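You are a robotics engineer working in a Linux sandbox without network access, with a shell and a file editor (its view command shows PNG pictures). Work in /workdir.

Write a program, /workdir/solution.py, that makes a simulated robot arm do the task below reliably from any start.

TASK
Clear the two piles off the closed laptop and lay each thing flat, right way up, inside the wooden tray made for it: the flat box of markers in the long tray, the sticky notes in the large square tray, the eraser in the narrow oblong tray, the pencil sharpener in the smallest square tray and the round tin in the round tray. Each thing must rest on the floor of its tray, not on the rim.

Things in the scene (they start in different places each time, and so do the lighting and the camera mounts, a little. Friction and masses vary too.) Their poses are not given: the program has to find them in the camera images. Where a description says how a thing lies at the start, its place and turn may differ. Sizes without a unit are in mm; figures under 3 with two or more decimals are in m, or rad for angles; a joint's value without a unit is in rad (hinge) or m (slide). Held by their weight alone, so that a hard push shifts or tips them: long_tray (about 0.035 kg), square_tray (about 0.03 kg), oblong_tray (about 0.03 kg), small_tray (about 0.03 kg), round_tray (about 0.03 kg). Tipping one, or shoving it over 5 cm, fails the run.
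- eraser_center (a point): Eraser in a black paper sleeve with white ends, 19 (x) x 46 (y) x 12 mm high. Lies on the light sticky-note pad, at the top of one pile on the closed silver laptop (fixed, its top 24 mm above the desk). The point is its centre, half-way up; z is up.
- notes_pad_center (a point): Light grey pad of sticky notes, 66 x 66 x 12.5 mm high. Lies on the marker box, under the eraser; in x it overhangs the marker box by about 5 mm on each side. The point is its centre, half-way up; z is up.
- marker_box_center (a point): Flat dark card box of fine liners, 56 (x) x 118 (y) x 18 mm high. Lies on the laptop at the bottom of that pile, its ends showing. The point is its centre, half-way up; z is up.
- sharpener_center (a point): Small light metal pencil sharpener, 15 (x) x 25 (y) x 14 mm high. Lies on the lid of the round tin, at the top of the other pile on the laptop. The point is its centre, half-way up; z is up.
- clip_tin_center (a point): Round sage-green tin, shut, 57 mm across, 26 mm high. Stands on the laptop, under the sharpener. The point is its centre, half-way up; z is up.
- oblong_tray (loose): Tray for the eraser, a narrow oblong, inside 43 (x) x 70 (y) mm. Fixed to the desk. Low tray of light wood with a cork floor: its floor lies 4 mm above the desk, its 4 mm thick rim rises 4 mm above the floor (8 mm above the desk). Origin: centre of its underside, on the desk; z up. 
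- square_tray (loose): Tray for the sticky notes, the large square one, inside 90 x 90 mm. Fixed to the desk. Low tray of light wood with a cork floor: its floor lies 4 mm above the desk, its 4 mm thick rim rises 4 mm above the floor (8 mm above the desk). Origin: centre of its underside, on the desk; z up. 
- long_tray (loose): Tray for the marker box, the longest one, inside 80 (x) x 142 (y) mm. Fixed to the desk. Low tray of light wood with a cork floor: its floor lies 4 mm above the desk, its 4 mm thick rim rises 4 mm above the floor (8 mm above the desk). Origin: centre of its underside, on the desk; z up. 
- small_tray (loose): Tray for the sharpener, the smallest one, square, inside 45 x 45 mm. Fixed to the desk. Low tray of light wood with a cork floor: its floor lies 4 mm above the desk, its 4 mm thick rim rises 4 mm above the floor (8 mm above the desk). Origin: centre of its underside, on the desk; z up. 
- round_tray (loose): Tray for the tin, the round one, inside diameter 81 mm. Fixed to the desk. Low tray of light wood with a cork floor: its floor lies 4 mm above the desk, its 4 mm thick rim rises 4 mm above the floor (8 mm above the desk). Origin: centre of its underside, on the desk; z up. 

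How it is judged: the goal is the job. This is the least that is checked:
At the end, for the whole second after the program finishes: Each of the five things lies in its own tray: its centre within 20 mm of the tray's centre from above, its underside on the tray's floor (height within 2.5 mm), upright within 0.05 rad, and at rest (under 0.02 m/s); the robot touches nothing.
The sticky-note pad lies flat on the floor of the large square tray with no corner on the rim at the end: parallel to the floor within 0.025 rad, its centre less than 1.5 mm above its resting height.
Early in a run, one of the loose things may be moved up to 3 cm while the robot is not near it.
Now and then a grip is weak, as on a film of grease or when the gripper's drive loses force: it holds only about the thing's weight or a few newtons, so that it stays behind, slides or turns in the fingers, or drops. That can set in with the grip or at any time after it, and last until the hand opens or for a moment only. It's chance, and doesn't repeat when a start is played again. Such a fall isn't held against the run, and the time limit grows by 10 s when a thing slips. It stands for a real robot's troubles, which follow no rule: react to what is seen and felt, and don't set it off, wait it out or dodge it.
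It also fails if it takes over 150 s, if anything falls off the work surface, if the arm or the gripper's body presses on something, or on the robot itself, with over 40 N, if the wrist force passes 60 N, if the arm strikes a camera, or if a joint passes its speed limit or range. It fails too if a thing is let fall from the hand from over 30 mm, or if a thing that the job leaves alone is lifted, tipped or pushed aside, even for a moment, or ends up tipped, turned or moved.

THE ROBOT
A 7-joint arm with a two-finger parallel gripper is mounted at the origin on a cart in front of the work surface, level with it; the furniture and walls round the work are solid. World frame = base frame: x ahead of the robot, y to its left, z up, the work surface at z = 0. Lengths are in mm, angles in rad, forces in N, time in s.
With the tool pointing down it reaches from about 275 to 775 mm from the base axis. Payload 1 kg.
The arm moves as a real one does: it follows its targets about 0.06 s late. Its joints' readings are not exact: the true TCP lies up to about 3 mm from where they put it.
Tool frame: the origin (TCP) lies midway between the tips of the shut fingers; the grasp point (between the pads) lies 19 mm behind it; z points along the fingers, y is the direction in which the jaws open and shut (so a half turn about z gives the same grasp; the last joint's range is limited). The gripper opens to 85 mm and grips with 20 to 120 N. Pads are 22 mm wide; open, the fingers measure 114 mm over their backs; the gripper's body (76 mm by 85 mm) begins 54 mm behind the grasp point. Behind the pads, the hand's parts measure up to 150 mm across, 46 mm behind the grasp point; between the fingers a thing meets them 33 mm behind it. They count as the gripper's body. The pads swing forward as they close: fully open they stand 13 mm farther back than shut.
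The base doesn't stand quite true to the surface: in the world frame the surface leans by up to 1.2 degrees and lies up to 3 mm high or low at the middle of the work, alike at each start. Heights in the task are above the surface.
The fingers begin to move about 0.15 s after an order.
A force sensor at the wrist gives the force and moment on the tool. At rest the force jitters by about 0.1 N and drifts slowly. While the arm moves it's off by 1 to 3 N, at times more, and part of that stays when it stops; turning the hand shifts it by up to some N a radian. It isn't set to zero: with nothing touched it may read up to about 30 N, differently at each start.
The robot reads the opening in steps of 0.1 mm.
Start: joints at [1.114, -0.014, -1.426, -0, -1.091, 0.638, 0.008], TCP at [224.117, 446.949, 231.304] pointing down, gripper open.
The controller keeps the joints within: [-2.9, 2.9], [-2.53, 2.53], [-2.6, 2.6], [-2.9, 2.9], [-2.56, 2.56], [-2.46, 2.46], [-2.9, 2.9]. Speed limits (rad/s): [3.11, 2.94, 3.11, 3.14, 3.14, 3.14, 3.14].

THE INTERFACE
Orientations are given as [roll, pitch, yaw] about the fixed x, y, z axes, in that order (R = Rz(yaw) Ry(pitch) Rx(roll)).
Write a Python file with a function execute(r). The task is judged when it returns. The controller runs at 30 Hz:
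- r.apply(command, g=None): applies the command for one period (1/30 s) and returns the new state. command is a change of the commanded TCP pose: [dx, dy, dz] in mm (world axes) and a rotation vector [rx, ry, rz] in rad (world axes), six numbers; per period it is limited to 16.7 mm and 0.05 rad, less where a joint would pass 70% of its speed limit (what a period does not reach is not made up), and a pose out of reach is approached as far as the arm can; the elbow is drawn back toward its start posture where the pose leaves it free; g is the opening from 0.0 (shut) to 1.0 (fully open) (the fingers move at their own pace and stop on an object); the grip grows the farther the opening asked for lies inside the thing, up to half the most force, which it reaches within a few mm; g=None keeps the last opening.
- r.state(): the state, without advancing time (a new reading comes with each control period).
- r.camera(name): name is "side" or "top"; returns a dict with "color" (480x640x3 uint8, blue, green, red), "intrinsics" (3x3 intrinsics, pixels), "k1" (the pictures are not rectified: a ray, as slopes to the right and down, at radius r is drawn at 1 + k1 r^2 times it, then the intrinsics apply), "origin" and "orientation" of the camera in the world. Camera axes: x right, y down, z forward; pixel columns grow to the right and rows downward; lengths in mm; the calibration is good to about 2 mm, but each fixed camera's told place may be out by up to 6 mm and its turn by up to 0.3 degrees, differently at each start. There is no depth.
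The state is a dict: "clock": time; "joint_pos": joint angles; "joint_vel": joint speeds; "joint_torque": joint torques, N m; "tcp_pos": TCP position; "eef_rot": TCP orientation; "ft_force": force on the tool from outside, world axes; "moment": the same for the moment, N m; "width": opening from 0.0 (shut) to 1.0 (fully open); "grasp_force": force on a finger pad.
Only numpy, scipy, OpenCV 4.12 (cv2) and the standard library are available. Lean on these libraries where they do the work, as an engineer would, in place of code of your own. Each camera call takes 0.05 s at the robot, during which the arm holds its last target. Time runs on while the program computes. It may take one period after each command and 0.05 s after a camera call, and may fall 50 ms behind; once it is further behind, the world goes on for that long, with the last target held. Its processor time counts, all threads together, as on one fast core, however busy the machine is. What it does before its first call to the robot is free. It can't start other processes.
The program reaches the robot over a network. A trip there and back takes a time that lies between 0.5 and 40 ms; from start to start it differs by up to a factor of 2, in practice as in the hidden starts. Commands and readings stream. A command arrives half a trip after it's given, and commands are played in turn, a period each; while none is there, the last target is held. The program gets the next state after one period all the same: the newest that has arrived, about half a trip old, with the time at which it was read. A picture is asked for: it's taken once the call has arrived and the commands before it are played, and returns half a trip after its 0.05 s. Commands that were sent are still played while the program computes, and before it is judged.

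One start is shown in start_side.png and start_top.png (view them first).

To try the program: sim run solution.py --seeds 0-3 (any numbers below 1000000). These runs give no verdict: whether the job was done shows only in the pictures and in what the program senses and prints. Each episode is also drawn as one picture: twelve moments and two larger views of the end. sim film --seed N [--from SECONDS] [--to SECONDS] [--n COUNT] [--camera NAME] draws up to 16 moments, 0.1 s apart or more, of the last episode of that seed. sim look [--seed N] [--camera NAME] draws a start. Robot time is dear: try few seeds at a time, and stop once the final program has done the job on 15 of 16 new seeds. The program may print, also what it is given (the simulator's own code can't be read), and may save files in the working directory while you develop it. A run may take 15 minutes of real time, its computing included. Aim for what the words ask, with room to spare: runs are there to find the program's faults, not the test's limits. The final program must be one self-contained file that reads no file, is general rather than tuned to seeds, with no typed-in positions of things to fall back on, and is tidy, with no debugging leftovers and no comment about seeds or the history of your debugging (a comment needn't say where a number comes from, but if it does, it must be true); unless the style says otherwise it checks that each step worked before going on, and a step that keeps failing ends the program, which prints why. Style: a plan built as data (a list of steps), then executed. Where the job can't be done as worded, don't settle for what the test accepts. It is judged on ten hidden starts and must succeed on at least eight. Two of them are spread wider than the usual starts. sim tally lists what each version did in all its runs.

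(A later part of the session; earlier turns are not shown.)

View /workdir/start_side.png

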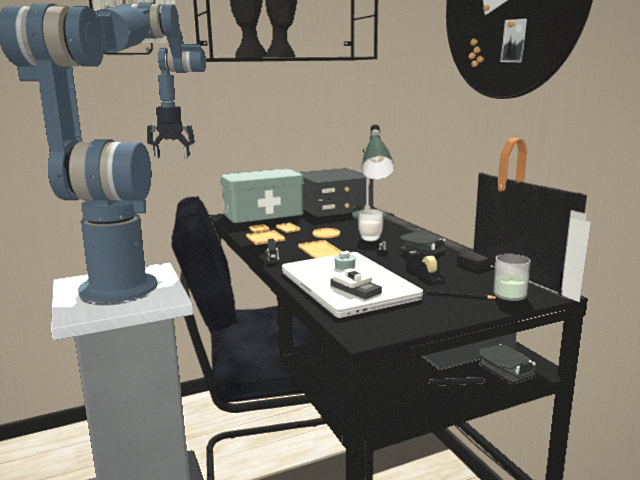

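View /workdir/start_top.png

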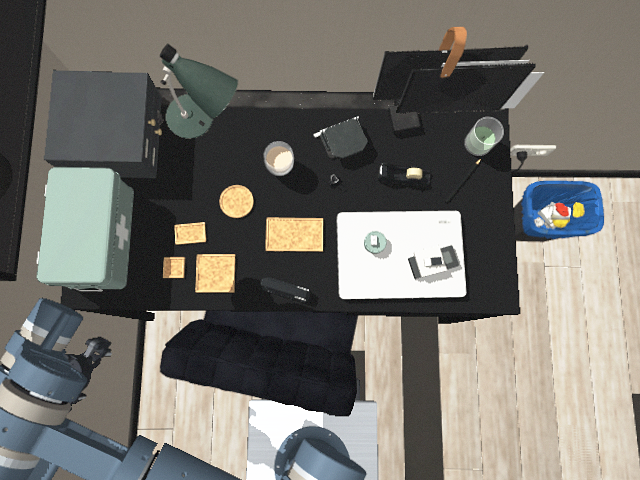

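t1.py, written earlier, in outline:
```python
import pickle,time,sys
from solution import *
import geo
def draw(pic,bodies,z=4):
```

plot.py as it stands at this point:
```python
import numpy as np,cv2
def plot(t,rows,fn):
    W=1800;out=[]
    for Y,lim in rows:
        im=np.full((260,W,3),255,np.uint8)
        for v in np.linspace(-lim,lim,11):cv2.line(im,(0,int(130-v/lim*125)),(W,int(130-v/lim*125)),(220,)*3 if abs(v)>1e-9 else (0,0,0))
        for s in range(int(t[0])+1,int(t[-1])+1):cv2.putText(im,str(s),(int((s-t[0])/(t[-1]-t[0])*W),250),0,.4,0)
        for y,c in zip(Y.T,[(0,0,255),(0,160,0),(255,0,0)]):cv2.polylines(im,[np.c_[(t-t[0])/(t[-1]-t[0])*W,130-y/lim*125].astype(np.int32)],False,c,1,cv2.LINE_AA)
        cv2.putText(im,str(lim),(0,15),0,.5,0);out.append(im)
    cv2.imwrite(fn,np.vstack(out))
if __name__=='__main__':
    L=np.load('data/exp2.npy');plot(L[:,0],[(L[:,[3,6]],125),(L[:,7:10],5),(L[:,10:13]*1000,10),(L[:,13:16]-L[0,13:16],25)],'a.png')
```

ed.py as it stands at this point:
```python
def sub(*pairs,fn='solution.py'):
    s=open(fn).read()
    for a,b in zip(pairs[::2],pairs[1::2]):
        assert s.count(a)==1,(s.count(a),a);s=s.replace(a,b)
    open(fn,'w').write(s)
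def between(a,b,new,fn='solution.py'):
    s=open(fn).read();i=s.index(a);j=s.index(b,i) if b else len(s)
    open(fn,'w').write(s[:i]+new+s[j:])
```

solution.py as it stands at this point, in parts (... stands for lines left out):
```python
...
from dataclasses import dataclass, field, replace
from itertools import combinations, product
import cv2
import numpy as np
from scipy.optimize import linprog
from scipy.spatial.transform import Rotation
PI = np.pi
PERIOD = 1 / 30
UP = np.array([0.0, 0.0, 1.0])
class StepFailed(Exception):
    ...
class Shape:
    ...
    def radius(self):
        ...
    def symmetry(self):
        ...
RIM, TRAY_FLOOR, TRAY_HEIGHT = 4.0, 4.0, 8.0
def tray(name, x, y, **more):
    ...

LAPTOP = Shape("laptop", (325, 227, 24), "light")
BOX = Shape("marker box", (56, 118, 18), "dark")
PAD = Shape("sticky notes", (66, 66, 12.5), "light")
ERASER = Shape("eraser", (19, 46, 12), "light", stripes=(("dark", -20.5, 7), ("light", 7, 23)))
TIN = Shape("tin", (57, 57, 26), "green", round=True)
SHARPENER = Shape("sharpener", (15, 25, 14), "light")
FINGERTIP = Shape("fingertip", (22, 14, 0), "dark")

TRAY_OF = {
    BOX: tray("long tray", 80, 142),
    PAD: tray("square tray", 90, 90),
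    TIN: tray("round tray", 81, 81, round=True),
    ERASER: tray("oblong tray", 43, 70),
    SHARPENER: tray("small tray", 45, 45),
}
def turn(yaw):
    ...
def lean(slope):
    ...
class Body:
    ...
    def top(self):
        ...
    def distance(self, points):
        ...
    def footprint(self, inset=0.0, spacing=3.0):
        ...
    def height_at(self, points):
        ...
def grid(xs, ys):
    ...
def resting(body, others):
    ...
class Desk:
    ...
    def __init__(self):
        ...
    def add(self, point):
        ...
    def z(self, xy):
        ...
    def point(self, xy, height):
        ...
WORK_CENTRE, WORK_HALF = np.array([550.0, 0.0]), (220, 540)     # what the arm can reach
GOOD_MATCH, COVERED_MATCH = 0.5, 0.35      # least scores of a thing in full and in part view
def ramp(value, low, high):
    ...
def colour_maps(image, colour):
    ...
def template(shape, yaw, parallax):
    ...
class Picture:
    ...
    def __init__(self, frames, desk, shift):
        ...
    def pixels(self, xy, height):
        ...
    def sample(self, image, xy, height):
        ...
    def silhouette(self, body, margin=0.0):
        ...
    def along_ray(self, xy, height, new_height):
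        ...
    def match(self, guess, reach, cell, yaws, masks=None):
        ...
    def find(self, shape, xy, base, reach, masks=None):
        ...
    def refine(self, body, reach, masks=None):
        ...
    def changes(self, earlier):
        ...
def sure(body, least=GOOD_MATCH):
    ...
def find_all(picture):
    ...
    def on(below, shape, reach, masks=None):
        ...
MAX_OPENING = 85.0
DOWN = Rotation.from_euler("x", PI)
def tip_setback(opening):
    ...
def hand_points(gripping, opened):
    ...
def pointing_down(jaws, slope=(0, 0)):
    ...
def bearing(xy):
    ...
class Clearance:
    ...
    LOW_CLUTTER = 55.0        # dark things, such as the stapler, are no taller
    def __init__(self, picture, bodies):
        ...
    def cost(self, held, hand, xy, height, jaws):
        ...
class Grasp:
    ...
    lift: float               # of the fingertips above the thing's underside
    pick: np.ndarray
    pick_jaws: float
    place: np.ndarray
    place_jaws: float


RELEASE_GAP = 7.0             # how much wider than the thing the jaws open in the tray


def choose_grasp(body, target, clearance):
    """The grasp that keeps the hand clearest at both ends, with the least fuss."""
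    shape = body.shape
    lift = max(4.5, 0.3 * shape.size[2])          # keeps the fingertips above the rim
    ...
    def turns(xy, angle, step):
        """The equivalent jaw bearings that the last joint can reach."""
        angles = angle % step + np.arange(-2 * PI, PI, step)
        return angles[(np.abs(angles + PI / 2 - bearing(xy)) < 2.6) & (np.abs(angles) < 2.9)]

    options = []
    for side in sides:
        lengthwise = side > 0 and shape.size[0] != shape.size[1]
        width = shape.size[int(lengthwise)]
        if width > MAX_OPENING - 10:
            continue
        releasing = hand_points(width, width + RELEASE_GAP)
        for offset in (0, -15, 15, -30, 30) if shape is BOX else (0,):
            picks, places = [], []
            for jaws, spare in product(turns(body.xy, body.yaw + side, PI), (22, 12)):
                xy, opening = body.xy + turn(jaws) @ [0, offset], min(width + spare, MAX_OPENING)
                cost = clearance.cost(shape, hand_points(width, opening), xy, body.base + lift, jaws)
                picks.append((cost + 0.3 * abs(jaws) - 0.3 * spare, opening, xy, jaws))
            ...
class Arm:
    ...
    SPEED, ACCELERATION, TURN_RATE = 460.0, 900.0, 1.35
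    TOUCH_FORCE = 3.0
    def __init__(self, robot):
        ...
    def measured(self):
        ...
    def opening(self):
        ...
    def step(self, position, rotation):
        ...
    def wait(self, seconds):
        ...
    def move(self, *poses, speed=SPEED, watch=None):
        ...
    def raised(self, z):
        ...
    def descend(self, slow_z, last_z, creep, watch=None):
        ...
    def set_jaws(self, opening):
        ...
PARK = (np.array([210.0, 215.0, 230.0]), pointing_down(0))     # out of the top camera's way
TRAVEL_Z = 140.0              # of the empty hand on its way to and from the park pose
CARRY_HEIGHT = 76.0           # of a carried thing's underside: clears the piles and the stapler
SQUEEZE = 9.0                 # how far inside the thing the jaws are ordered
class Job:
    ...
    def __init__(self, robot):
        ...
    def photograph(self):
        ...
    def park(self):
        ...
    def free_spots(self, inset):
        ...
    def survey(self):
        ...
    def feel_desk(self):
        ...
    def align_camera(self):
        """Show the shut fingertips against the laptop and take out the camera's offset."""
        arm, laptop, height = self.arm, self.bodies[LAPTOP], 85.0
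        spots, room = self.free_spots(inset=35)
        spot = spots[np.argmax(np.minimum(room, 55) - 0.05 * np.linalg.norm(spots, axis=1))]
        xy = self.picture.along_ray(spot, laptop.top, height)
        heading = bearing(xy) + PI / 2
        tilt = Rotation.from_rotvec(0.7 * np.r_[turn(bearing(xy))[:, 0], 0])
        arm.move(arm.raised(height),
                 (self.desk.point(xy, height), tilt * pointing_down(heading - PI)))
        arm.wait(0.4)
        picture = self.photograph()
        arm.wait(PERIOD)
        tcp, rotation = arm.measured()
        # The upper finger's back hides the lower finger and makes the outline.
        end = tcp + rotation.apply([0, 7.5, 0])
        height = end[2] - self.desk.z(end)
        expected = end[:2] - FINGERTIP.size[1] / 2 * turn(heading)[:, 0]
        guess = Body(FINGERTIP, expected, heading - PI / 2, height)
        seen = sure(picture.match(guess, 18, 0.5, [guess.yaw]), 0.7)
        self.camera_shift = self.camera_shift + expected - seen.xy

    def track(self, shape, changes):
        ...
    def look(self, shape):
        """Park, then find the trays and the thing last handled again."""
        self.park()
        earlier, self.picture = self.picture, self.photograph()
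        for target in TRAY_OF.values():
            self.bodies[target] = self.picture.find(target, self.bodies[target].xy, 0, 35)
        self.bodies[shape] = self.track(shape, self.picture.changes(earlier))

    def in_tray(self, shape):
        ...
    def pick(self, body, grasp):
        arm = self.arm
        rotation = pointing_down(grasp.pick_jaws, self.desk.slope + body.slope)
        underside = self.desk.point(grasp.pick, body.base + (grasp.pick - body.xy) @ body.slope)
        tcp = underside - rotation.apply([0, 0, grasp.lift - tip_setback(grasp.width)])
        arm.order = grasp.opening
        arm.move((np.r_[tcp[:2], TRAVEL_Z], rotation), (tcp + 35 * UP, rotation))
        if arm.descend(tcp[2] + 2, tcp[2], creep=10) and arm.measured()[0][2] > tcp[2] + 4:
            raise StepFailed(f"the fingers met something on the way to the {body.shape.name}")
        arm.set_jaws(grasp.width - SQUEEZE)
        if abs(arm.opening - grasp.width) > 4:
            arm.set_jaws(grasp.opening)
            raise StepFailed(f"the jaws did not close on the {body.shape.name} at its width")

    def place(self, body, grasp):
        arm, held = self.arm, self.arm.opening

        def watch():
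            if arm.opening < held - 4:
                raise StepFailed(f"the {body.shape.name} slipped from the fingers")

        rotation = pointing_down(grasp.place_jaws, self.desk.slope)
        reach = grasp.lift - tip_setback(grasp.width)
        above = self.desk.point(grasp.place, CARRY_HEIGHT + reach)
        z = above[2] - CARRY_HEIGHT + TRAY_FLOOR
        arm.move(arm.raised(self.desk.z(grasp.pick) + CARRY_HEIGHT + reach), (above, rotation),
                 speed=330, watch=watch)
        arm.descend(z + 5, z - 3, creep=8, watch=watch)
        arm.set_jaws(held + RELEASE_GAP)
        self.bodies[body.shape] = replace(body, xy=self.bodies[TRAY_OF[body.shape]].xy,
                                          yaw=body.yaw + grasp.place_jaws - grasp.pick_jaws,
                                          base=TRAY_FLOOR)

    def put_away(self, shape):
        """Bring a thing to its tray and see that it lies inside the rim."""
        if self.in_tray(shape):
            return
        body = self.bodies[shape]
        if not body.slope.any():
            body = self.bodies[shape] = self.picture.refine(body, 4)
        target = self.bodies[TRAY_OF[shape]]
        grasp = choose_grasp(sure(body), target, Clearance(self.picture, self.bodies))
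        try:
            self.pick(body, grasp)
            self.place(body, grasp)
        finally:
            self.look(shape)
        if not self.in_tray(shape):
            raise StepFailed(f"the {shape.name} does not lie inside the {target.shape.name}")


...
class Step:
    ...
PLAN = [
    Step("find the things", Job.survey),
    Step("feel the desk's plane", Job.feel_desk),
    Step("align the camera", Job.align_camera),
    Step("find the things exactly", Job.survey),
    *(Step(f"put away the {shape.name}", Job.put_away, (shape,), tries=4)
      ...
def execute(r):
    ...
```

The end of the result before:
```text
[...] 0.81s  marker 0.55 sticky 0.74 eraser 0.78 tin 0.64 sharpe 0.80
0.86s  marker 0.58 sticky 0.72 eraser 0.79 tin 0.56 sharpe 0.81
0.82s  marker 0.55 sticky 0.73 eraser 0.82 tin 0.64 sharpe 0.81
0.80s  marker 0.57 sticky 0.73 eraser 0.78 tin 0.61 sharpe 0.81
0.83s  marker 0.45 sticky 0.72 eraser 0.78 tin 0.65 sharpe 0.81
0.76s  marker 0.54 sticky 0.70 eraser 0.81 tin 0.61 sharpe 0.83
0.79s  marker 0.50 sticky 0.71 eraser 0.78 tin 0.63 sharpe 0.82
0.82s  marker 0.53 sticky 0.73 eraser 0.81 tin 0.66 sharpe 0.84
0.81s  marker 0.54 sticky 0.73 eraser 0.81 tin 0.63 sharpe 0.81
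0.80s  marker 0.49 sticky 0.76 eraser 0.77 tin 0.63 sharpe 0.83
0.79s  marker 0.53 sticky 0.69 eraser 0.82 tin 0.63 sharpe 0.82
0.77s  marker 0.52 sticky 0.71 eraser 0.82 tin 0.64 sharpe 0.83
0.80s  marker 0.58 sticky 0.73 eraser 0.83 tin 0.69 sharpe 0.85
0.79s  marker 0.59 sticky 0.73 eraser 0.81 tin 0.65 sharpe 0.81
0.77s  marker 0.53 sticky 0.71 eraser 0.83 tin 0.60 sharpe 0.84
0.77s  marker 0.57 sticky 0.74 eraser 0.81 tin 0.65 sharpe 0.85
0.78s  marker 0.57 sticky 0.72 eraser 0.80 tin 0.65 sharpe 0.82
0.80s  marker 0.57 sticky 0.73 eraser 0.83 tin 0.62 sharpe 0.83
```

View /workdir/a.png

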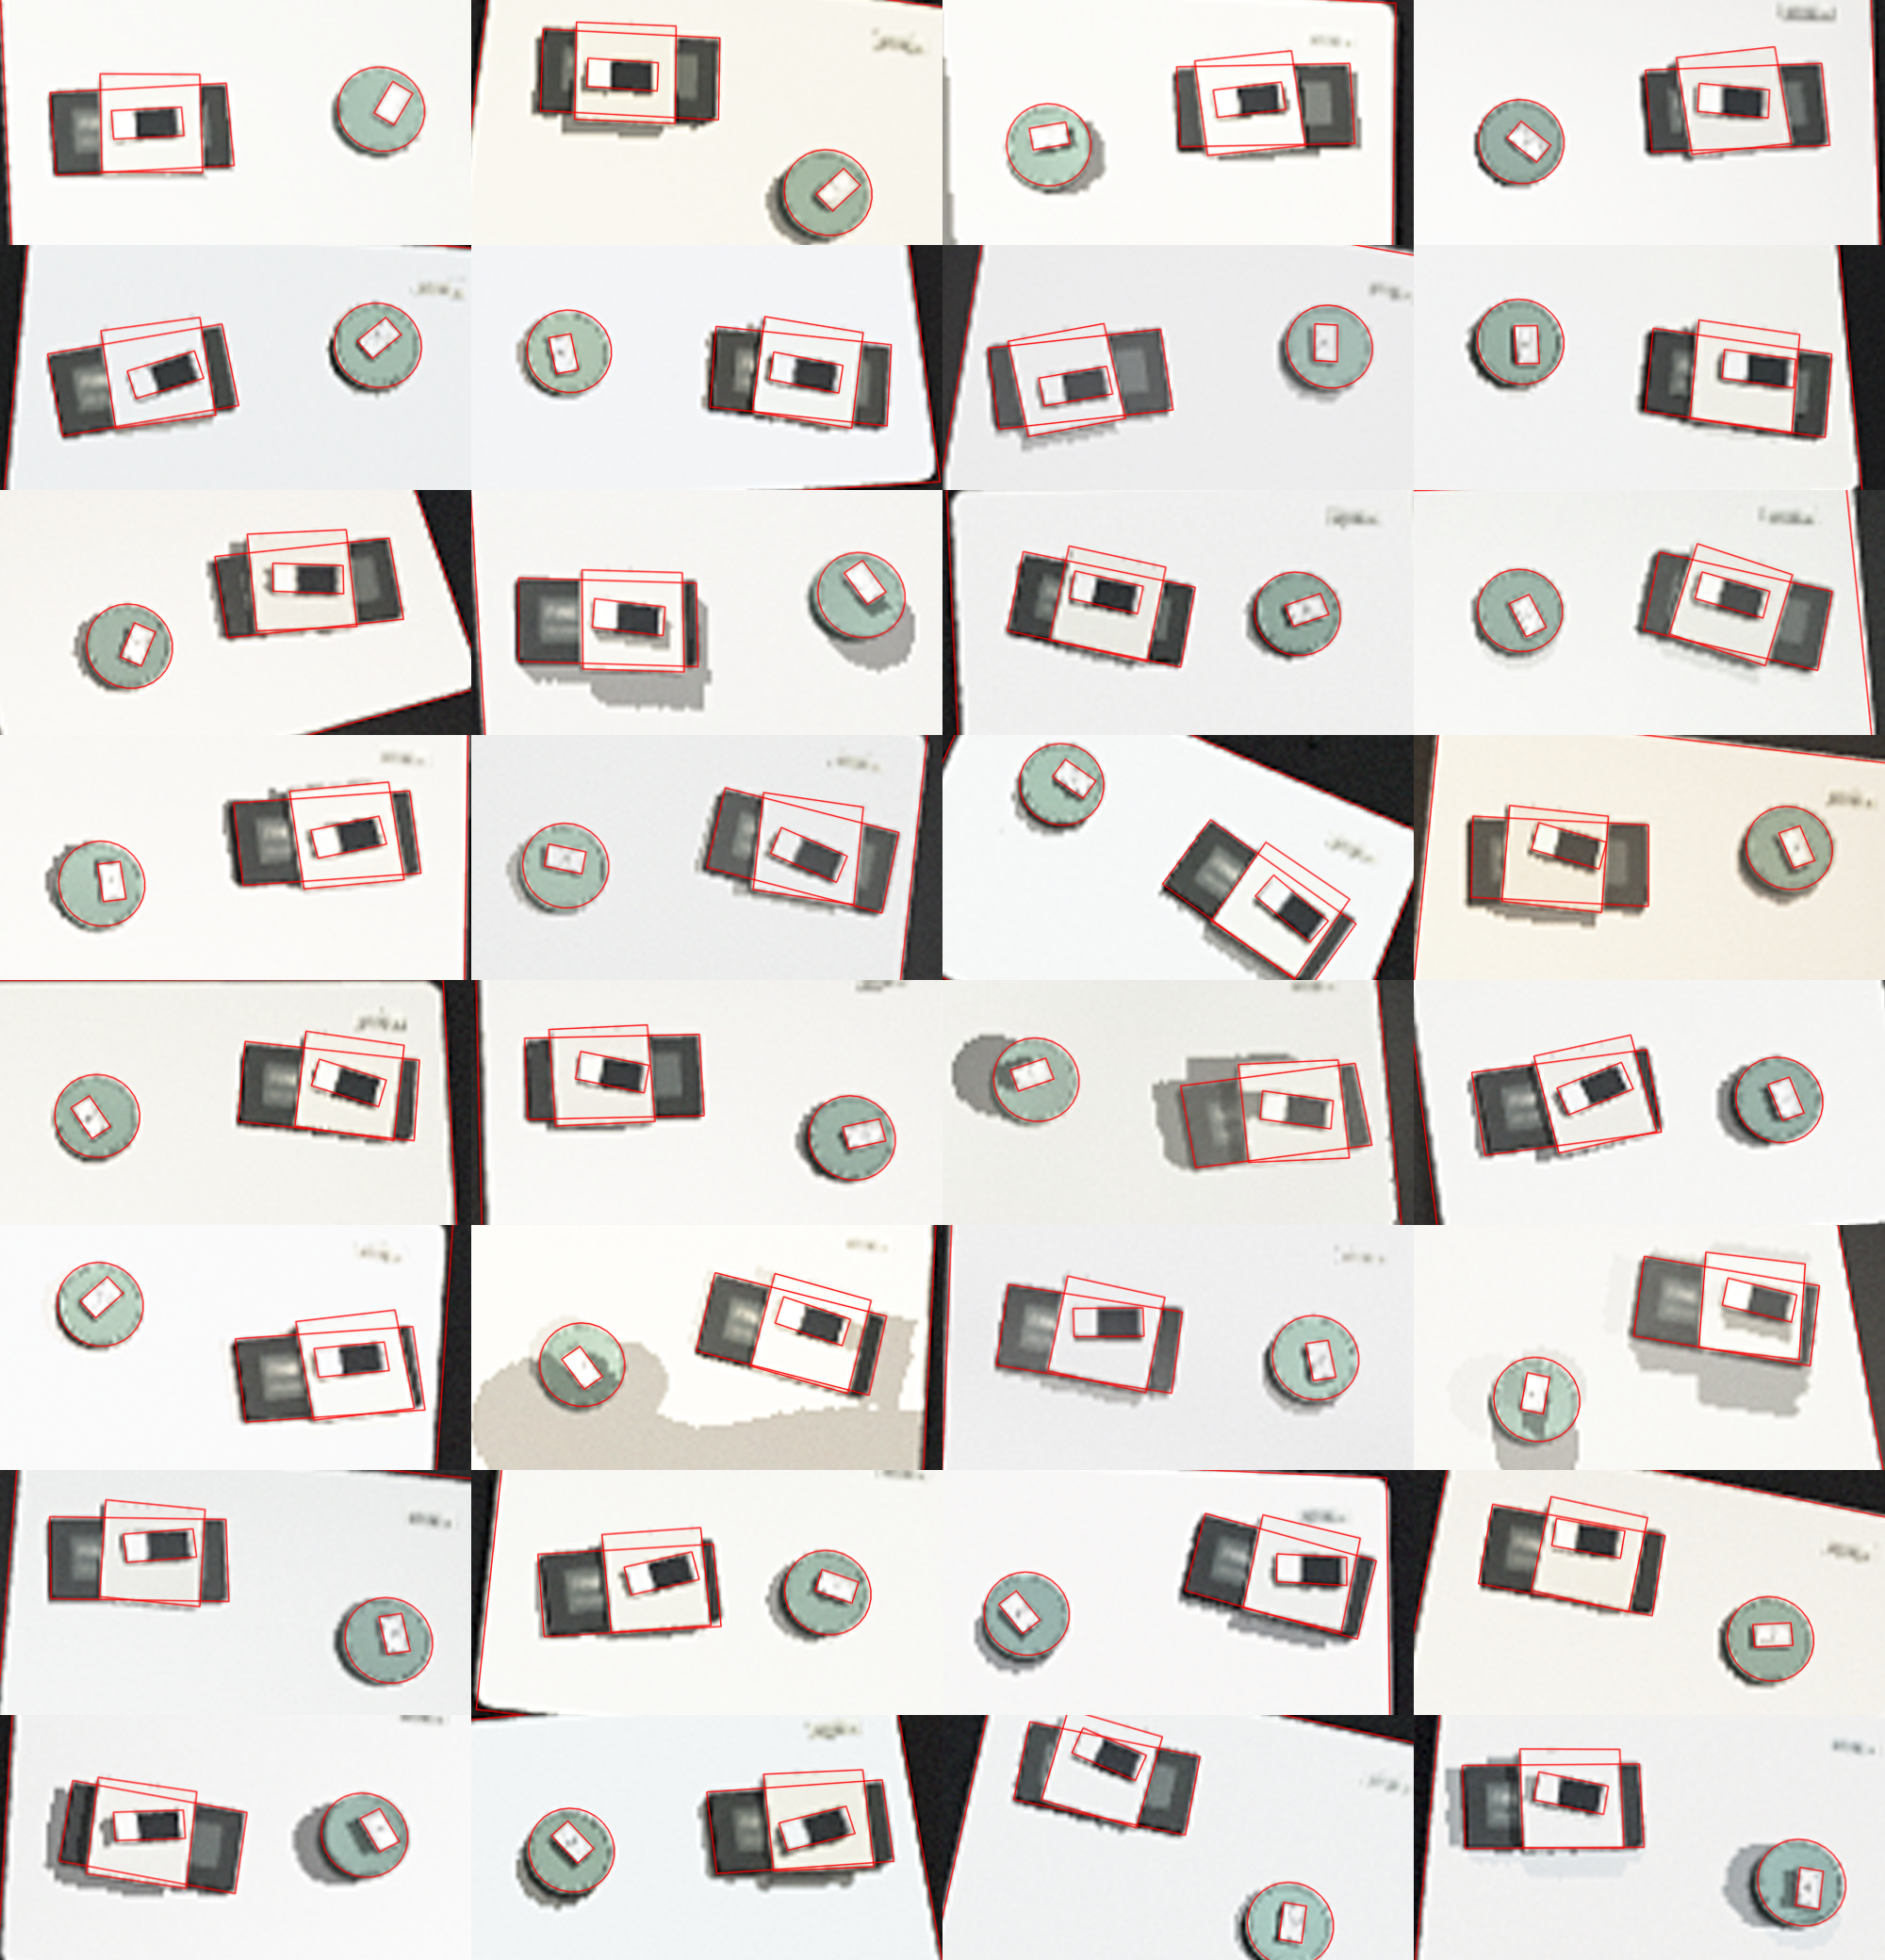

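```bash
cd /workdir; sed -i 's/apply(\[0, 7.5, 0\])/apply([0, -7.5, 0])/' solution.py; cat solution.py wrap.py > dev.py; time sim run dev.py --seeds 1-2
```

```text
seed 1: ran (90.1 s, 2.73 s of it while the program computed)
  peaks (forces smoothed over 0.04 s; joint_speed as a share of its limit): {'wrist_N': 36.28, 'joint_speed': 0.55}
  printed:
      0.0 survey 0.82 0.86 0.86 0.87 0.85 0.87 0.57 0.74 0.85 0.67 0.81
      5.4  descend True at [ 464.3 -109.6   23.6] slow 33.0 last 10.0 err [ 0.2  0.2 -0.5]
      9.4  descend True at [ 408.2 -393.3   21.3] slow 28.6 last 9.6 err [ 0.2  0.1 -0.5]
     12.8  descend True at [ 596.7 -424.1   22.4] slow 26.4 last 7.4 err [ 0.3  0.2 -0.3]
     16.0 shift [ 2.5 -4.5] slope [6.9 6.6] [ 489.7 -309.    -1.6]
     18.6 survey 0.82 0.86 0.87 0.87 0.86 0.87 0.58 0.74 0.85 0.66 0.81
     22.7  descend False at [ 565.6 -205.7   59.7] slow 60.8 last 58.8 err [0.3 0.1 1.4]
     23.2  jaws 10.0 -> 16.2 F 58 z 58.9
     28.1  descend True at [576.3 377.9  13.5] slow 17.3 last 9.3 err [0.3 0.1 0.5]
     28.4  jaws 23.2 -> 23.2 F 0 z 13.4
     30.9 LOOK eraser score 0.79 off [-3.1  0.5] margin 8.5 base 4.0 [0. 0.] tray 0.75
     35.4  descend False at [ 486.9 -341.7   53.6] slow 55.0 last 53.0 err [0.3 0.2 2.2]
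     35.9  jaws 6.0 -> 12.6 F 62 z 52.8
     39.5 LOOK sharpener score 0.80 off [ -15.2 -708.8] margin -700.7 base 50.0 [-0.  0.] tray 0.87
    put away the sharpener: the sharpener slipped from the fingers
     43.9  descend False at [ 486.3 -338.8   53.6] slow 55.0 last 53.0 err [0.1 0.1 2.2]
     44.4  jaws 6.0 -> 12.6 F 62 z 52.8
     50.0  descend True at [501.5 370.1  11.7] slow 16.8 last 8.8 err [0.1 0.2 0.6]
     50.4  jaws 19.6 -> 19.6 F 0 z 11.6
     52.7 LOOK sharpener score 0.85 off [-3.5  6.5] margin 3.5 base 4.0 [0. 0.] tray 0.80
     56.6  descend False at [ 569.4 -209.6   40.4] slow 41.6 last 39.6 err [0.1 0.2 2.3]
     57.0  jaws 57.0 -> 63.7 F 66 z 40.0
     61.2  descend False at [585.9  40.5   1.1] slow 8.4 last 0.4 err [0.1 0.  2.3]
     61.5  jaws 70.7 -> 70.7 F 0 z 0.4
     64.0 LOOK sticky notes score 0.87 off [-4.9 -1.1] margin 7.1 base 4.0 [0. 0.] tray 0.65
     68.4  descend False at [ 487.2 -338.2   26.4] slow 27.7 last 25.7 err [0.  0.2 2.3]
     68.8  jaws 48.0 -> 54.4 F 57 z 26.0
     74.1  descend True at [611.4 284.3  11.4] slow 15.7 last 7.7 err [-0.2  0.3  0.6]
     74.5  jaws 61.4 -> 61.4 F 0 z 11.2
     77.0 LOOK tin score 0.69 off [-4.5 -1. ] margin 7.5 base 4.0 [0. 0.] tray 0.61
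     81.0  descend False at [ 571.3 -213.6   25.7] slow 26.9 last 24.9 err [-0.2  0.   2.3]
     81.5  jaws 47.0 -> 54.1 F 67 z 25.2
     85.8  descend True at [450.4 170.1   7.1] slow 11.6 last 3.6 err [-0.2  0.2  0.7]
     86.2  jaws 61.1 -> 61.2 F 0 z 7.1
     88.3 LOOK marker box score 0.65 off [-2.8 -0.7] margin 8.4 base 4.0 [0. 0.] tray 0.65
    All five things lie in their trays.
    rec 61926
seed 2: ran (49.94 s, 2.25 s of it while the program computed)
  peaks (forces smoothed over 0.04 s; joint_speed as a share of its limit): {'wrist_N': 49.42, 'joint_speed': 0.51}
  printed:
      0.0 survey 0.84 0.82 0.82 0.82 0.81 0.82 0.52 0.75 0.82 0.71 0.82
      5.1  descend True at [459.6   0.9  24.3] slow 33.0 last 10.0 err [ 0.3  0.3 -0.3]
      8.5  descend True at [649.9 -16.4  25.5] slow 29.3 last 10.3 err [ 0.3  0.3 -0.4]
     12.6  descend True at [ 481.1 -291.3   22.5] slow 29.6 last 10.6 err [ 0.3  0.3 -0.2]
     15.6 shift [-8.  13.5] slope [7.  6.5] [ 530.2 -102.3    0.1]
     17.9 survey 0.83 0.82 0.82 0.81 0.83 0.81 0.54 0.75 0.83 0.69 0.82
     22.2  descend True at [ 557.1 -198.2   57.7] slow 58.3 last 56.3 err [0.5 0.1 0. ]
     22.7  jaws 37.0 -> 37.1 F 6 z 63.8
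     23.3  jaws 68.0 -> 68.0 F 0 z 64.4
     25.9 LOOK eraser score 0.82 off [-117.6 -299. ] margin -305.7 base 54.5 [0. 0.] tray 0.83
    put away the eraser: the jaws did not close on the eraser at its width
     29.7  descend True at [ 554.9 -203.4   57.6] slow 58.3 last 56.3 err [-1.3 -0.1  0. ]
     30.2  jaws 37.0 -> 36.9 F 9 z 63.6
     30.7  jaws 68.0 -> 68.0 F 0 z 62.8
     33.3 LOOK eraser score 0.83 off [-118.1 -303.5] margin -309.9 base 54.5 [0. 0.] tray 0.83
    put away the eraser: the jaws did not close on the eraser at its width
     37.1  descend True at [ 554.3 -207.7   57.6] slow 58.3 last 56.3 err [-1.3  0.1  0. ]
     37.6  jaws 37.0 -> 37.1 F 8 z 63.6
     38.2  jaws 68.0 -> 68.0 F 0 z 63.0
     40.8 LOOK eraser score 0.83 off [-118.1 -306. ] margin -312.3 base 54.5 [0. 0.] tray 0.83
    put away the eraser: the jaws did not close on the eraser at its width
     44.5  descend True at [ 554.  -210.5   57.5] slow 58.3 last 56.3 err [-1.6 -0.1  0. ]
     45.1  jaws 37.0 -> 37.1 F 8 z 63.6
     45.6  jaws 68.0 -> 68.0 F 0 z 63.1
     48.2 LOOK eraser score 0.82 off [-119.1 -311. ] margin -317.5 base 54.5 [0. 0.] tray 0.83
    put away the eraser: the jaws did not close on the eraser at its width
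    Stopped: could not put away the eraser in 4 tries.
    rec 77972
seed 1 drawn, picture: /workdir/pics/film_12_1.png
seed 2 drawn, picture: /workdir/pics/film_12_2.png
2 run

real	2m27.239s
user	0m0.044s
sys	0m0.007s
```

```bash
cd /workdir; cat > rec.py <<'E'
import pickle,sys
from solution import *
from t1 import draw
SH={s.name:s for s in [LAPTOP,*TRAY_OF,*TRAY_OF.values()]}
def load(k):
    R=pickle.load(open(f'data/run_{k}.pkl','rb'));out=[]
    for l in R['looks']:
        p=Picture.__new__(Picture);p.image=l['image'].astype(np.float32);p.desk=Desk();p.desk.centre,p.desk.slope=l['desk']
        for n in('origin','axes','k1','intrinsics'):setattr(p,n,l[n])
        out.append((l['tag'],p,{SH[n]:Body(SH[n],*v) for n,v in l['bodies'].items()}))
    return np.array(R['log']),out
E
cat > v5.py <<'E'
from rec import *
from plot import plot
T=[]
for k in(61926,77972):
    L,O=load(k)
    for tag,p,B in O[1:4:2]:
        im,P=draw(p,B,7);T.append(cv2.getRectSubPix(im,(950,650),tuple(P(B[LAPTOP].xy,24))))
cv2.imwrite('a.png',np.vstack([np.hstack(T[:2]),np.hstack(T[2:])]))
L,O=load(61926);L=L[(L[:,0]>20)&(L[:,0]<65)]
plot(L[:,0],[(L[:,[3,6]],125),(L[:,4:7]-np.roll(L[:,1:4],3,0),10),(L[:,7:10]-L[0,7:10],25),(L[:,10:13],100)],'b.png')
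E
python3 v5.py
```

View /workdir/a.png

View /workdir/b.png

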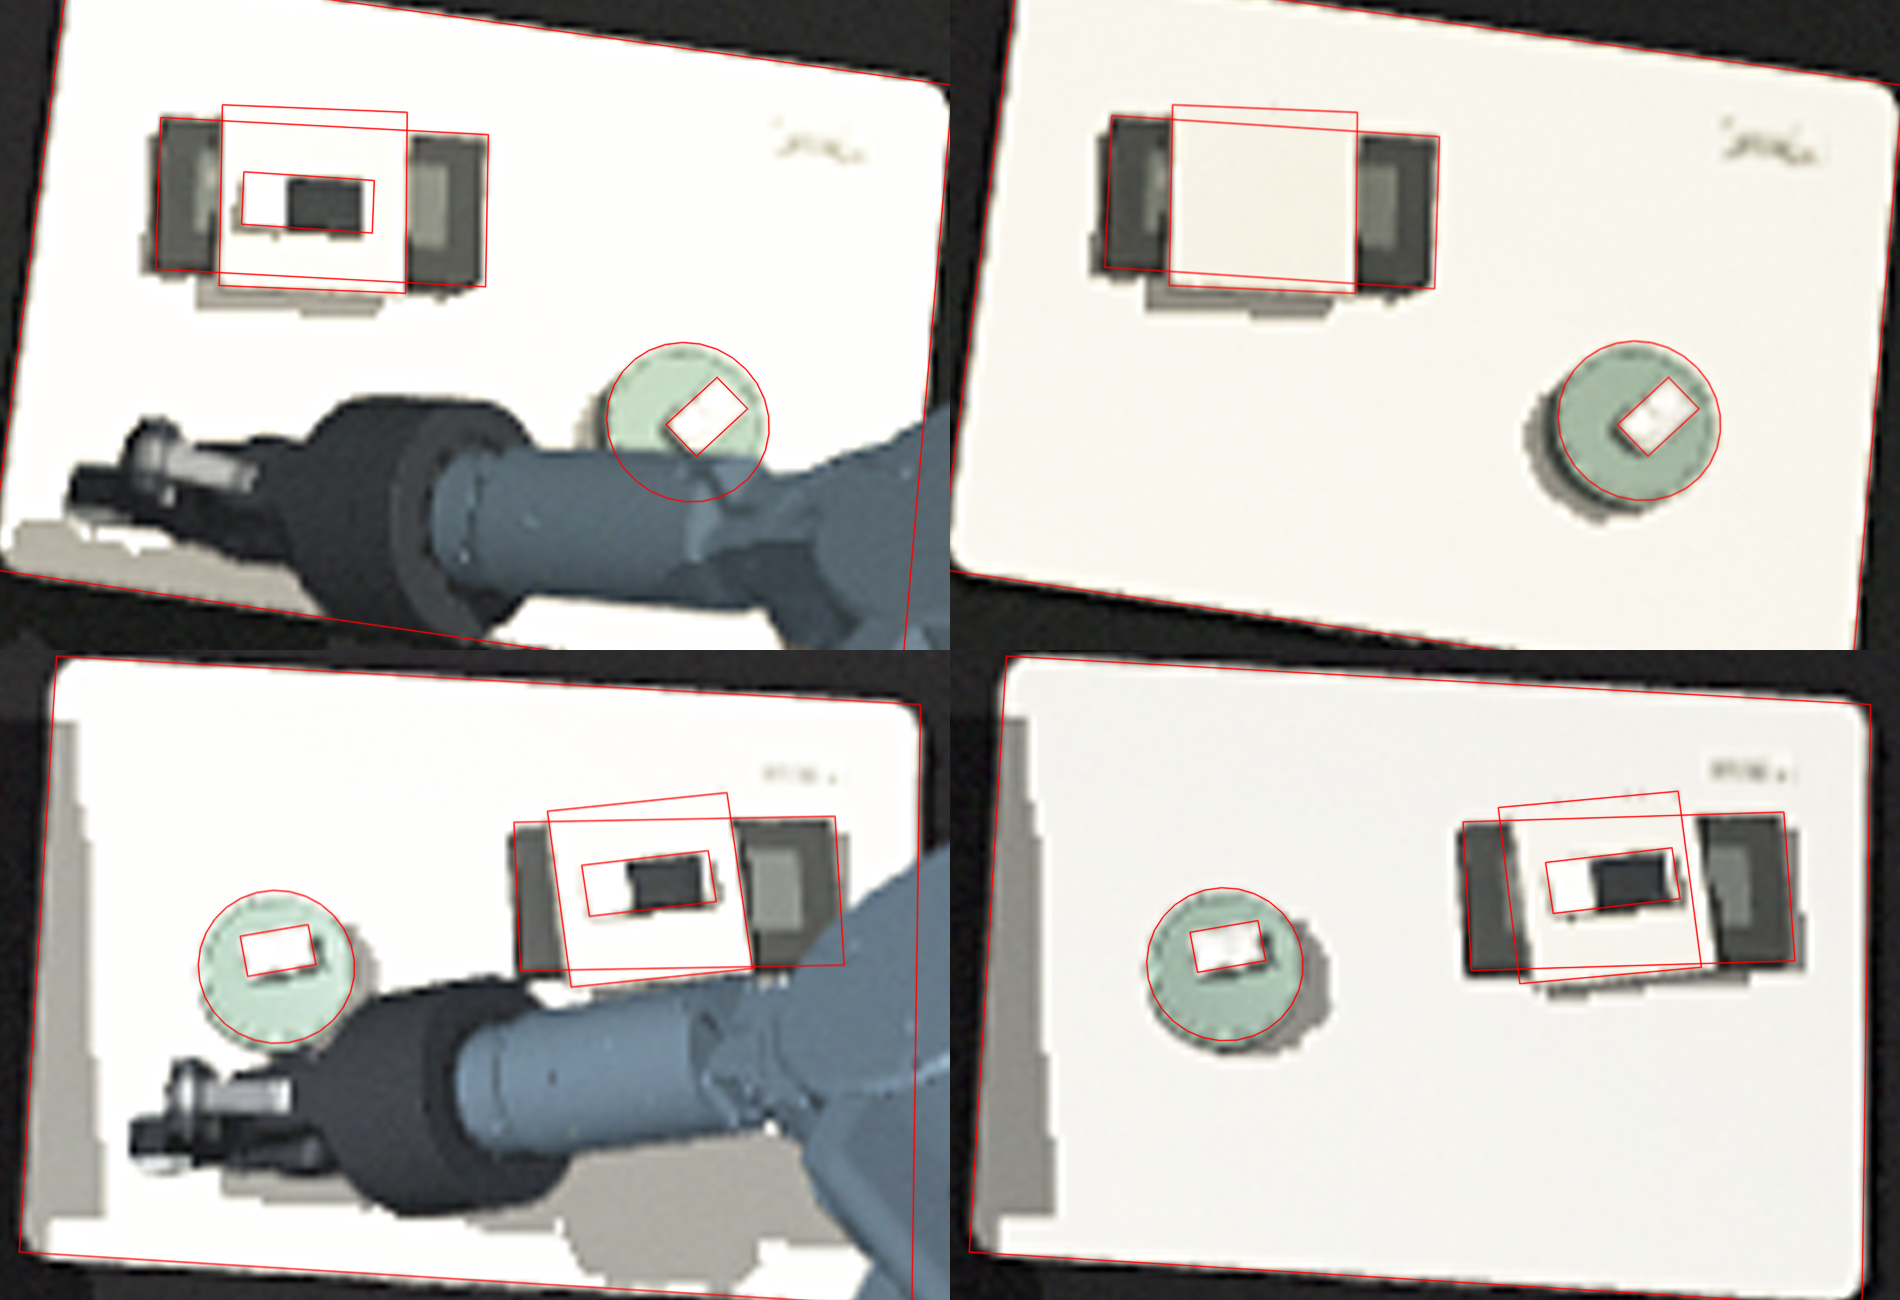

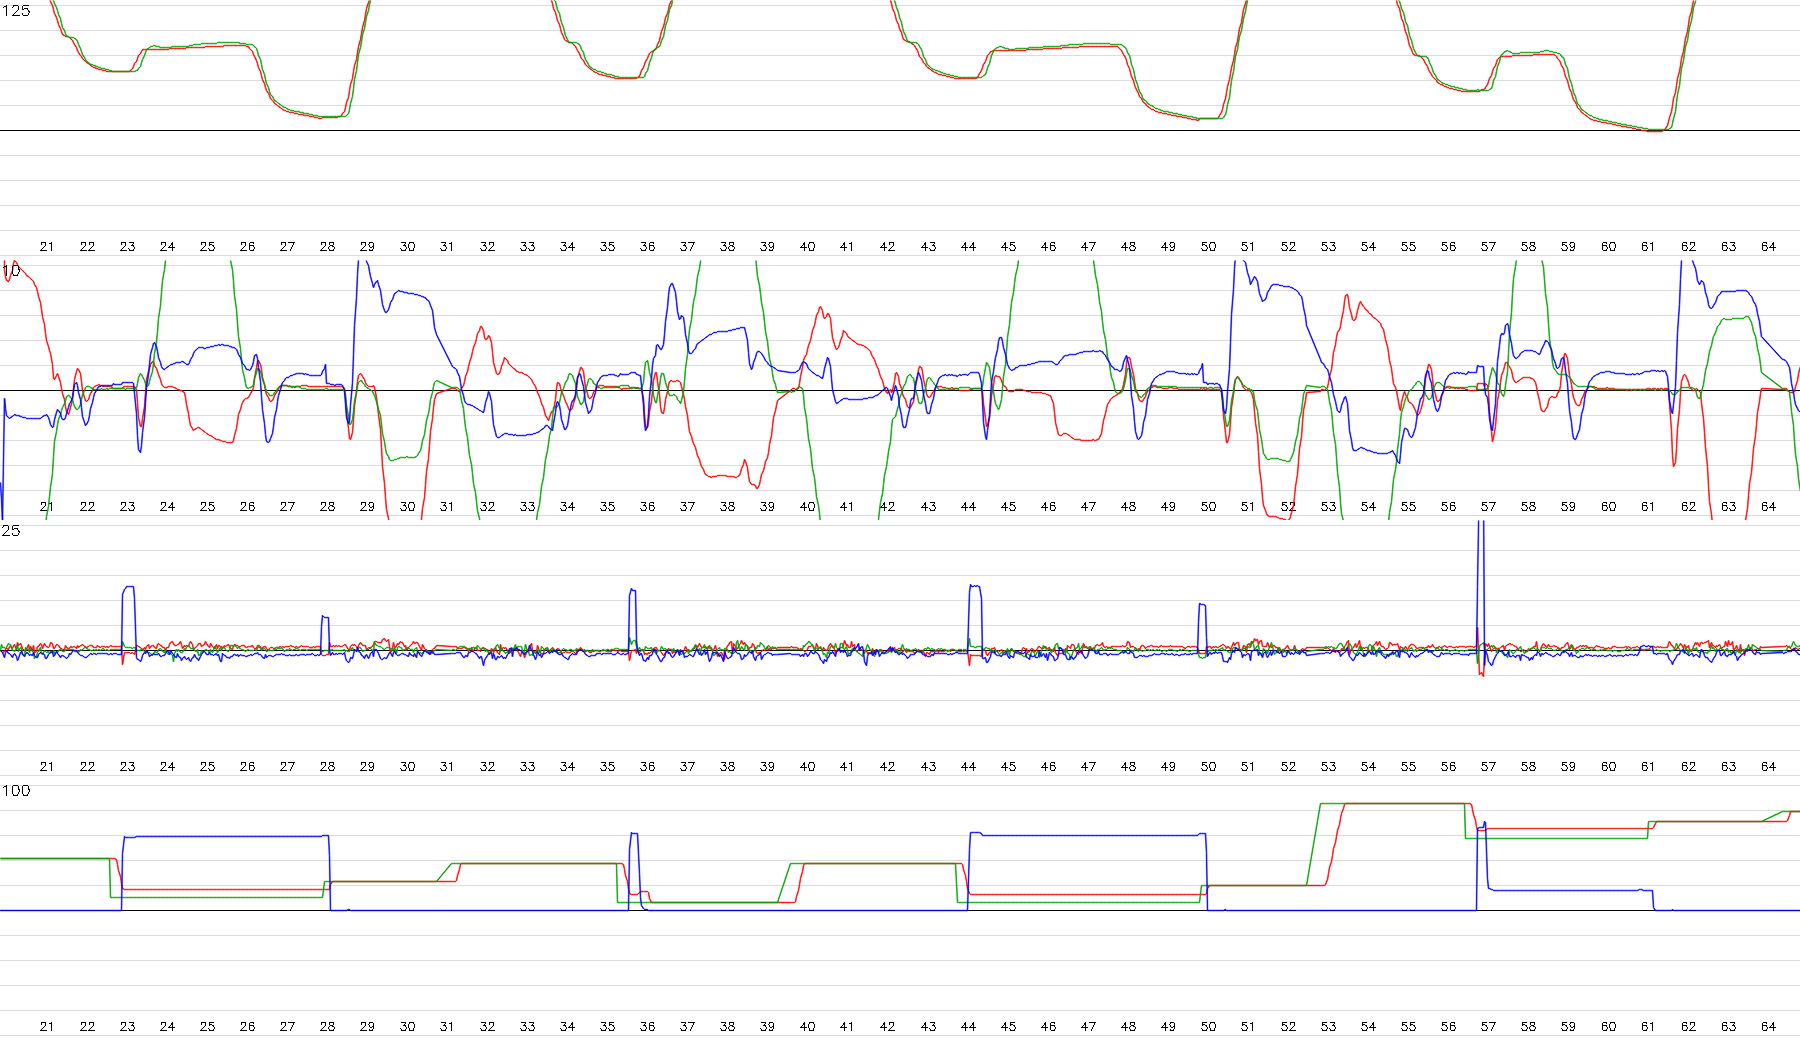

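```bash
cd /workdir; cat > e2.py <<'E'
from ed import *
sub('(22, 14, 0), "dark")','(16, 22, 0), "dark")     # the back of a finger')
between("        arm, laptop, height = self.arm","        arm.wait(0.4)",'''        arm, laptop, height = self.arm, self.bodies[LAPTOP], 100.0
        spots, room = self.free_spots(inset=35)
        spot = spots[np.argmax(np.minimum(room, 55) - 0.05 * np.linalg.norm(spots, axis=1))]
        tip = self.desk.point(self.picture.along_ray(spot, laptop.top, height), height)
        # Point the tool along the line of sight, then swing it sideways into view.
        heading, sight = bearing(tip) + PI / 2, tip - self.picture.origin
        sideways = np.r_[turn(heading)[:, 0], 0]
        end_on = Rotation.align_vectors([sight, -sideways], [UP, (0, 1, 0)], [np.inf, 1])[0]
        arm.move(arm.raised(height), (tip, end_on * Rotation.from_euler("x", 1.0)))
''')
between("        if arm.descend(tcp[2] + 2","        rotation = pointing_down(grasp.place_jaws",'''        if arm.descend(tcp[2] + 3, tcp[2], creep=10):
            tips = arm.measured()[0][2] + tip_setback(grasp.opening) - underside[2]
            if tips > body.shape.size[2] - 3:
                raise StepFailed(f"the fingers did not get down beside the {body.shape.name}")
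        # Lightly at first: the pads swing downward as they squeeze.
        arm.set_jaws(grasp.width - 1.5)
        if arm.opening > grasp.width + 4:
            arm.set_jaws(grasp.opening)
            raise StepFailed(f"the jaws did not close to the {body.shape.name}'s width")
        arm.order = grasp.width - SQUEEZE

    def place(self, body, grasp):
        arm = self.arm

        def watch():
            if arm.opening < arm.order + 1 and arm.state["grasp_force"] < 1:
                raise StepFailed(f"the {body.shape.name} is not between the fingers")

''')
sub("set_jaws(held + RELEASE_GAP)","set_jaws(grasp.width + RELEASE_GAP)","RELEASE_GAP = 7.0","RELEASE_GAP = 6.0",
"(22, 12))","(30, 20, 12))","- 0.3 * spare","+ 80 / spare",
'''        self.bodies[shape] = self.track(shape, self.picture.changes(earlier))
''','''        for other in TRAY_OF.keys() - {shape}:
            last = self.bodies[other]
            seen = self.picture.refine(last, 4)
            if seen.score < last.score - 0.04:
                seen = self.picture.find(other, last.xy, last.base, 35)
            self.bodies[other] = seen
        self.bodies[shape] = self.track(shape, self.picture.changes(earlier))
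''','''        if not body.slope.any():
            body = self.bodies[shape] = self.picture.refine(body, 4)
''','',"find the trays and the thing last handled again","find the trays and things again; shape is the one just handled")
E
python3 e2.py; cat solution.py wrap.py > dev.py; sim run dev.py --seeds 2-3
cat > v5.py <<'E'
from rec import *
import glob,os
T=[]
for f in sorted(glob.glob('data/run_*'),key=os.path.getmtime)[-int(sys.argv[1]):]:
    L,O=load(f[9:-4]);print(f)
    for tag,p,B in O:
      if tag=='align':
        im,P=draw(p,{},5);T.append(cv2.getRectSubPix(im,(700,500),tuple(P(B[LAPTOP].xy,24))))
T+=[T[0]*0]*(len(T)%2)
cv2.imwrite('a.png',np.vstack([np.hstack(T[i:i+2]) for i in range(0,len(T),2)]))
E
python3 v5.py 2
```

View /workdir/a.png

```text
seed 2: ran (77.7 s, 2.66 s of it while the program computed)
  peaks (forces smoothed over 0.04 s; joint_speed as a share of its limit): {'wrist_N': 18.98, 'joint_speed': 0.59}
  printed:
      0.0 survey 0.84 0.82 0.82 0.82 0.81 0.82 0.52 0.75 0.82 0.71 0.82
      5.1  descend True at [459.7   0.9  24.3] slow 33.0 last 10.0 err [ 0.3  0.3 -0.3]
      8.5  descend True at [649.9 -16.4  25.5] slow 29.3 last 10.3 err [ 0.3  0.3 -0.2]
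     12.6  descend True at [ 481.1 -291.2   22.5] slow 29.6 last 10.6 err [ 0.3  0.3 -0.3]
     15.7 shift [-6.5  2.5] slope [6.8 6.6] [ 530.2 -102.2    0.1]
     18.0 survey 0.83 0.82 0.82 0.81 0.83 0.81 0.54 0.75 0.82 0.69 0.82
     22.3  descend False at [ 558.3 -208.9   56.9] slow 59.3 last 56.3 err [0.3 0.2 1.3]
     22.8  jaws 44.5 -> 45.0 F 20 z 56.1
     26.6  descend True at [675.5  85.    9.9] slow 13.5 last 5.5 err [0.3 0.3 0.5]
     26.9  jaws 52.0 -> 52.0 F 0 z 9.8
     29.6 LOOK eraser score 0.83 off [1.6 7.5] margin 4.2 base 4.0 [0. 0.] tray 0.72
     33.3  descend False at [538.1 -74.3  55.9] slow 58.1 last 55.1 err [0.3 0.2 2.1]
     33.8  jaws 13.5 -> 14.0 F 23 z 55.1
     37.5  descend True at [424.4  88.9   9.6] slow 14.4 last 6.4 err [0.3 0.3 0.6]
     37.8  jaws 21.0 -> 21.0 F 0 z 9.5
     40.0 LOOK sharpener score 0.74 off [-3.  0.] margin 9.7 base 4.0 [0. 0.] tray 0.74
     44.0  descend False at [ 557.8 -206.2   40.4] slow 42.6 last 39.6 err [0.2 0.3 2.2]
     44.4  jaws 64.5 -> 65.0 F 24 z 39.7
     48.7  descend True at [513.2 226.9   5. ] slow 9.1 last 1.1 err [0.3 0.1 0.7]
     49.1  jaws 72.0 -> 72.0 F 0 z 4.8
     51.4 LOOK sticky notes score 0.76 off [-2.1  2.7] margin 8.8 base 4.0 [0. 0.] tray 0.58
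     55.4  descend False at [534.8 -74.2  28.6] slow 30.8 last 27.8 err [0.1 0.3 2.2]
     55.9  jaws 55.5 -> 55.7 F 8 z 27.8
     60.1  descend True at [652.1 302.7  11.9] slow 16.1 last 8.1 err [0.  0.3 0.7]
     60.5  jaws 63.0 -> 62.9 F 0 z 11.8
     63.1 LOOK tin score 0.65 off [-1.5  0. ] margin 10.5 base 4.0 [0. 0.] tray 0.57
     67.2  descend False at [ 558.9 -223.    25.6] slow 27.8 last 24.8 err [-0.   0.3  2.2]
     67.7  jaws 54.5 -> 55.0 F 29 z 24.9
     73.0  descend True at [545.8 407.1   9.4] slow 13.8 last 5.8 err [-0.1  0.4  0.7]
     73.4  jaws 62.0 -> 62.0 F 0 z 9.3
     75.8 LOOK marker box score 0.64 off [0.2 5. ] margin 7.0 base 4.0 [0. 0.] tray 0.60
    All five things lie in their trays.
    rec 77972
seed 3: ran (80.51 s, 2.51 s of it while the program computed)
  peaks (forces smoothed over 0.04 s; joint_speed as a share of its limit): {'wrist_N': 18.77, 'joint_speed': 0.71}
  printed:
      0.0 survey 0.83 0.83 0.84 0.85 0.84 0.84 0.55 0.71 0.83 0.68 0.82
      5.3  descend True at [ 423.8 -124.4   23.2] slow 33.0 last 10.0 err [ 0.2  0.1 -0.3]
      8.9  descend True at [ 609.7 -251.9   23.7] slow 28.2 last 9.2 err [ 0.3  0.  -0.1]
     12.9  descend True at [ 411.8 -413.2   21.2] slow 28.5 last 9.5 err [ 0.2  0.1 -0.2]
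     16.4 shift [-1.   8.5] slope [7.  6.5] [ 481.8 -263.2   -1.3]
     19.1 survey 0.84 0.84 0.84 0.85 0.83 0.84 0.55 0.71 0.83 0.67 0.82
     23.5  descend False at [ 524.1 -322.2   58.5] slow 60.8 last 57.8 err [ 0.2 -0.   1.4]
     24.0  jaws 17.5 -> 18.0 F 21 z 57.6
     30.0  descend False at [412.8 403.4   8.9] slow 16.2 last 8.2 err [0.2 0.1 2. ]
     30.4  jaws 25.0 -> 25.0 F 0 z 8.4
     32.6 LOOK eraser score 0.77 off [1.4 3.5] margin 8.0 base 4.0 [0. 0.] tray 0.74
     36.4  descend False at [ 498.8 -186.9   54.8] slow 57.1 last 54.1 err [ 0.  -0.1  2. ]
     36.9  jaws 13.5 -> 14.0 F 24 z 53.9
     40.5  descend True at [600.8 -27.5   9.9] slow 14.8 last 6.8 err [ 0.  -0.   0.5]
     40.9  jaws 21.0 -> 21.0 F 0 z 9.8
     43.5 LOOK sharpener score 0.86 off [-3.5  4.5] margin 6.9 base 4.0 [-0.  0.] tray 0.78
     47.6  descend False at [ 527.6 -325.6   39.3] slow 41.6 last 38.6 err [0.1 0.  2. ]
     48.1  jaws 64.5 -> 65.0 F 25 z 38.4
     52.7  descend True at [587.8 166.1   4.8] slow 9.2 last 1.2 err [0.  0.  0.5]
     53.1  jaws 72.0 -> 72.0 F 0 z 4.7
     55.5 LOOK sticky notes score 0.87 off [-1.6  3.2] margin 8.6 base 4.0 [0. 0.] tray 0.63
     59.7  descend False at [ 501.6 -184.5   27.5] slow 29.8 last 26.8 err [-0.2 -0.2  2.1]
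     60.2  jaws 55.5 -> 55.7 F 6 z 26.6
     64.5  descend True at [463.9 231.    9.9] slow 14.2 last 6.2 err [-0.2  0.   0.5]
     64.9  jaws 63.0 -> 62.9 F 0 z 9.8
     67.0 LOOK tin score 0.69 off [-2.  1.] margin 9.8 base 4.0 [0. 0.] tray 0.60
     71.3  descend False at [ 523.4 -330.3   24.5] slow 26.8 last 23.8 err [-0.5 -0.   2. ]
     71.8  jaws 54.5 -> 55.0 F 29 z 23.7
     76.1  descend True at [440.5  66.5   6.2] slow 10.8 last 2.8 err [-0.5 -0.1  0.3]
     76.5  jaws 62.0 -> 62.0 F 0 z 6.1
     78.7 LOOK marker box score 0.63 off [-3.2  1.5] margin 8.6 base 4.0 [0. 0.] tray 0.63
    All five things lie in their trays.
    rec 44101
seed 2 drawn, picture: /workdir/pics/film_14_2.png
seed 3 drawn, picture: /workdir/pics/film_14_3.png
2 run
data/run_77972.pkl
data/run_44101.pkl
```

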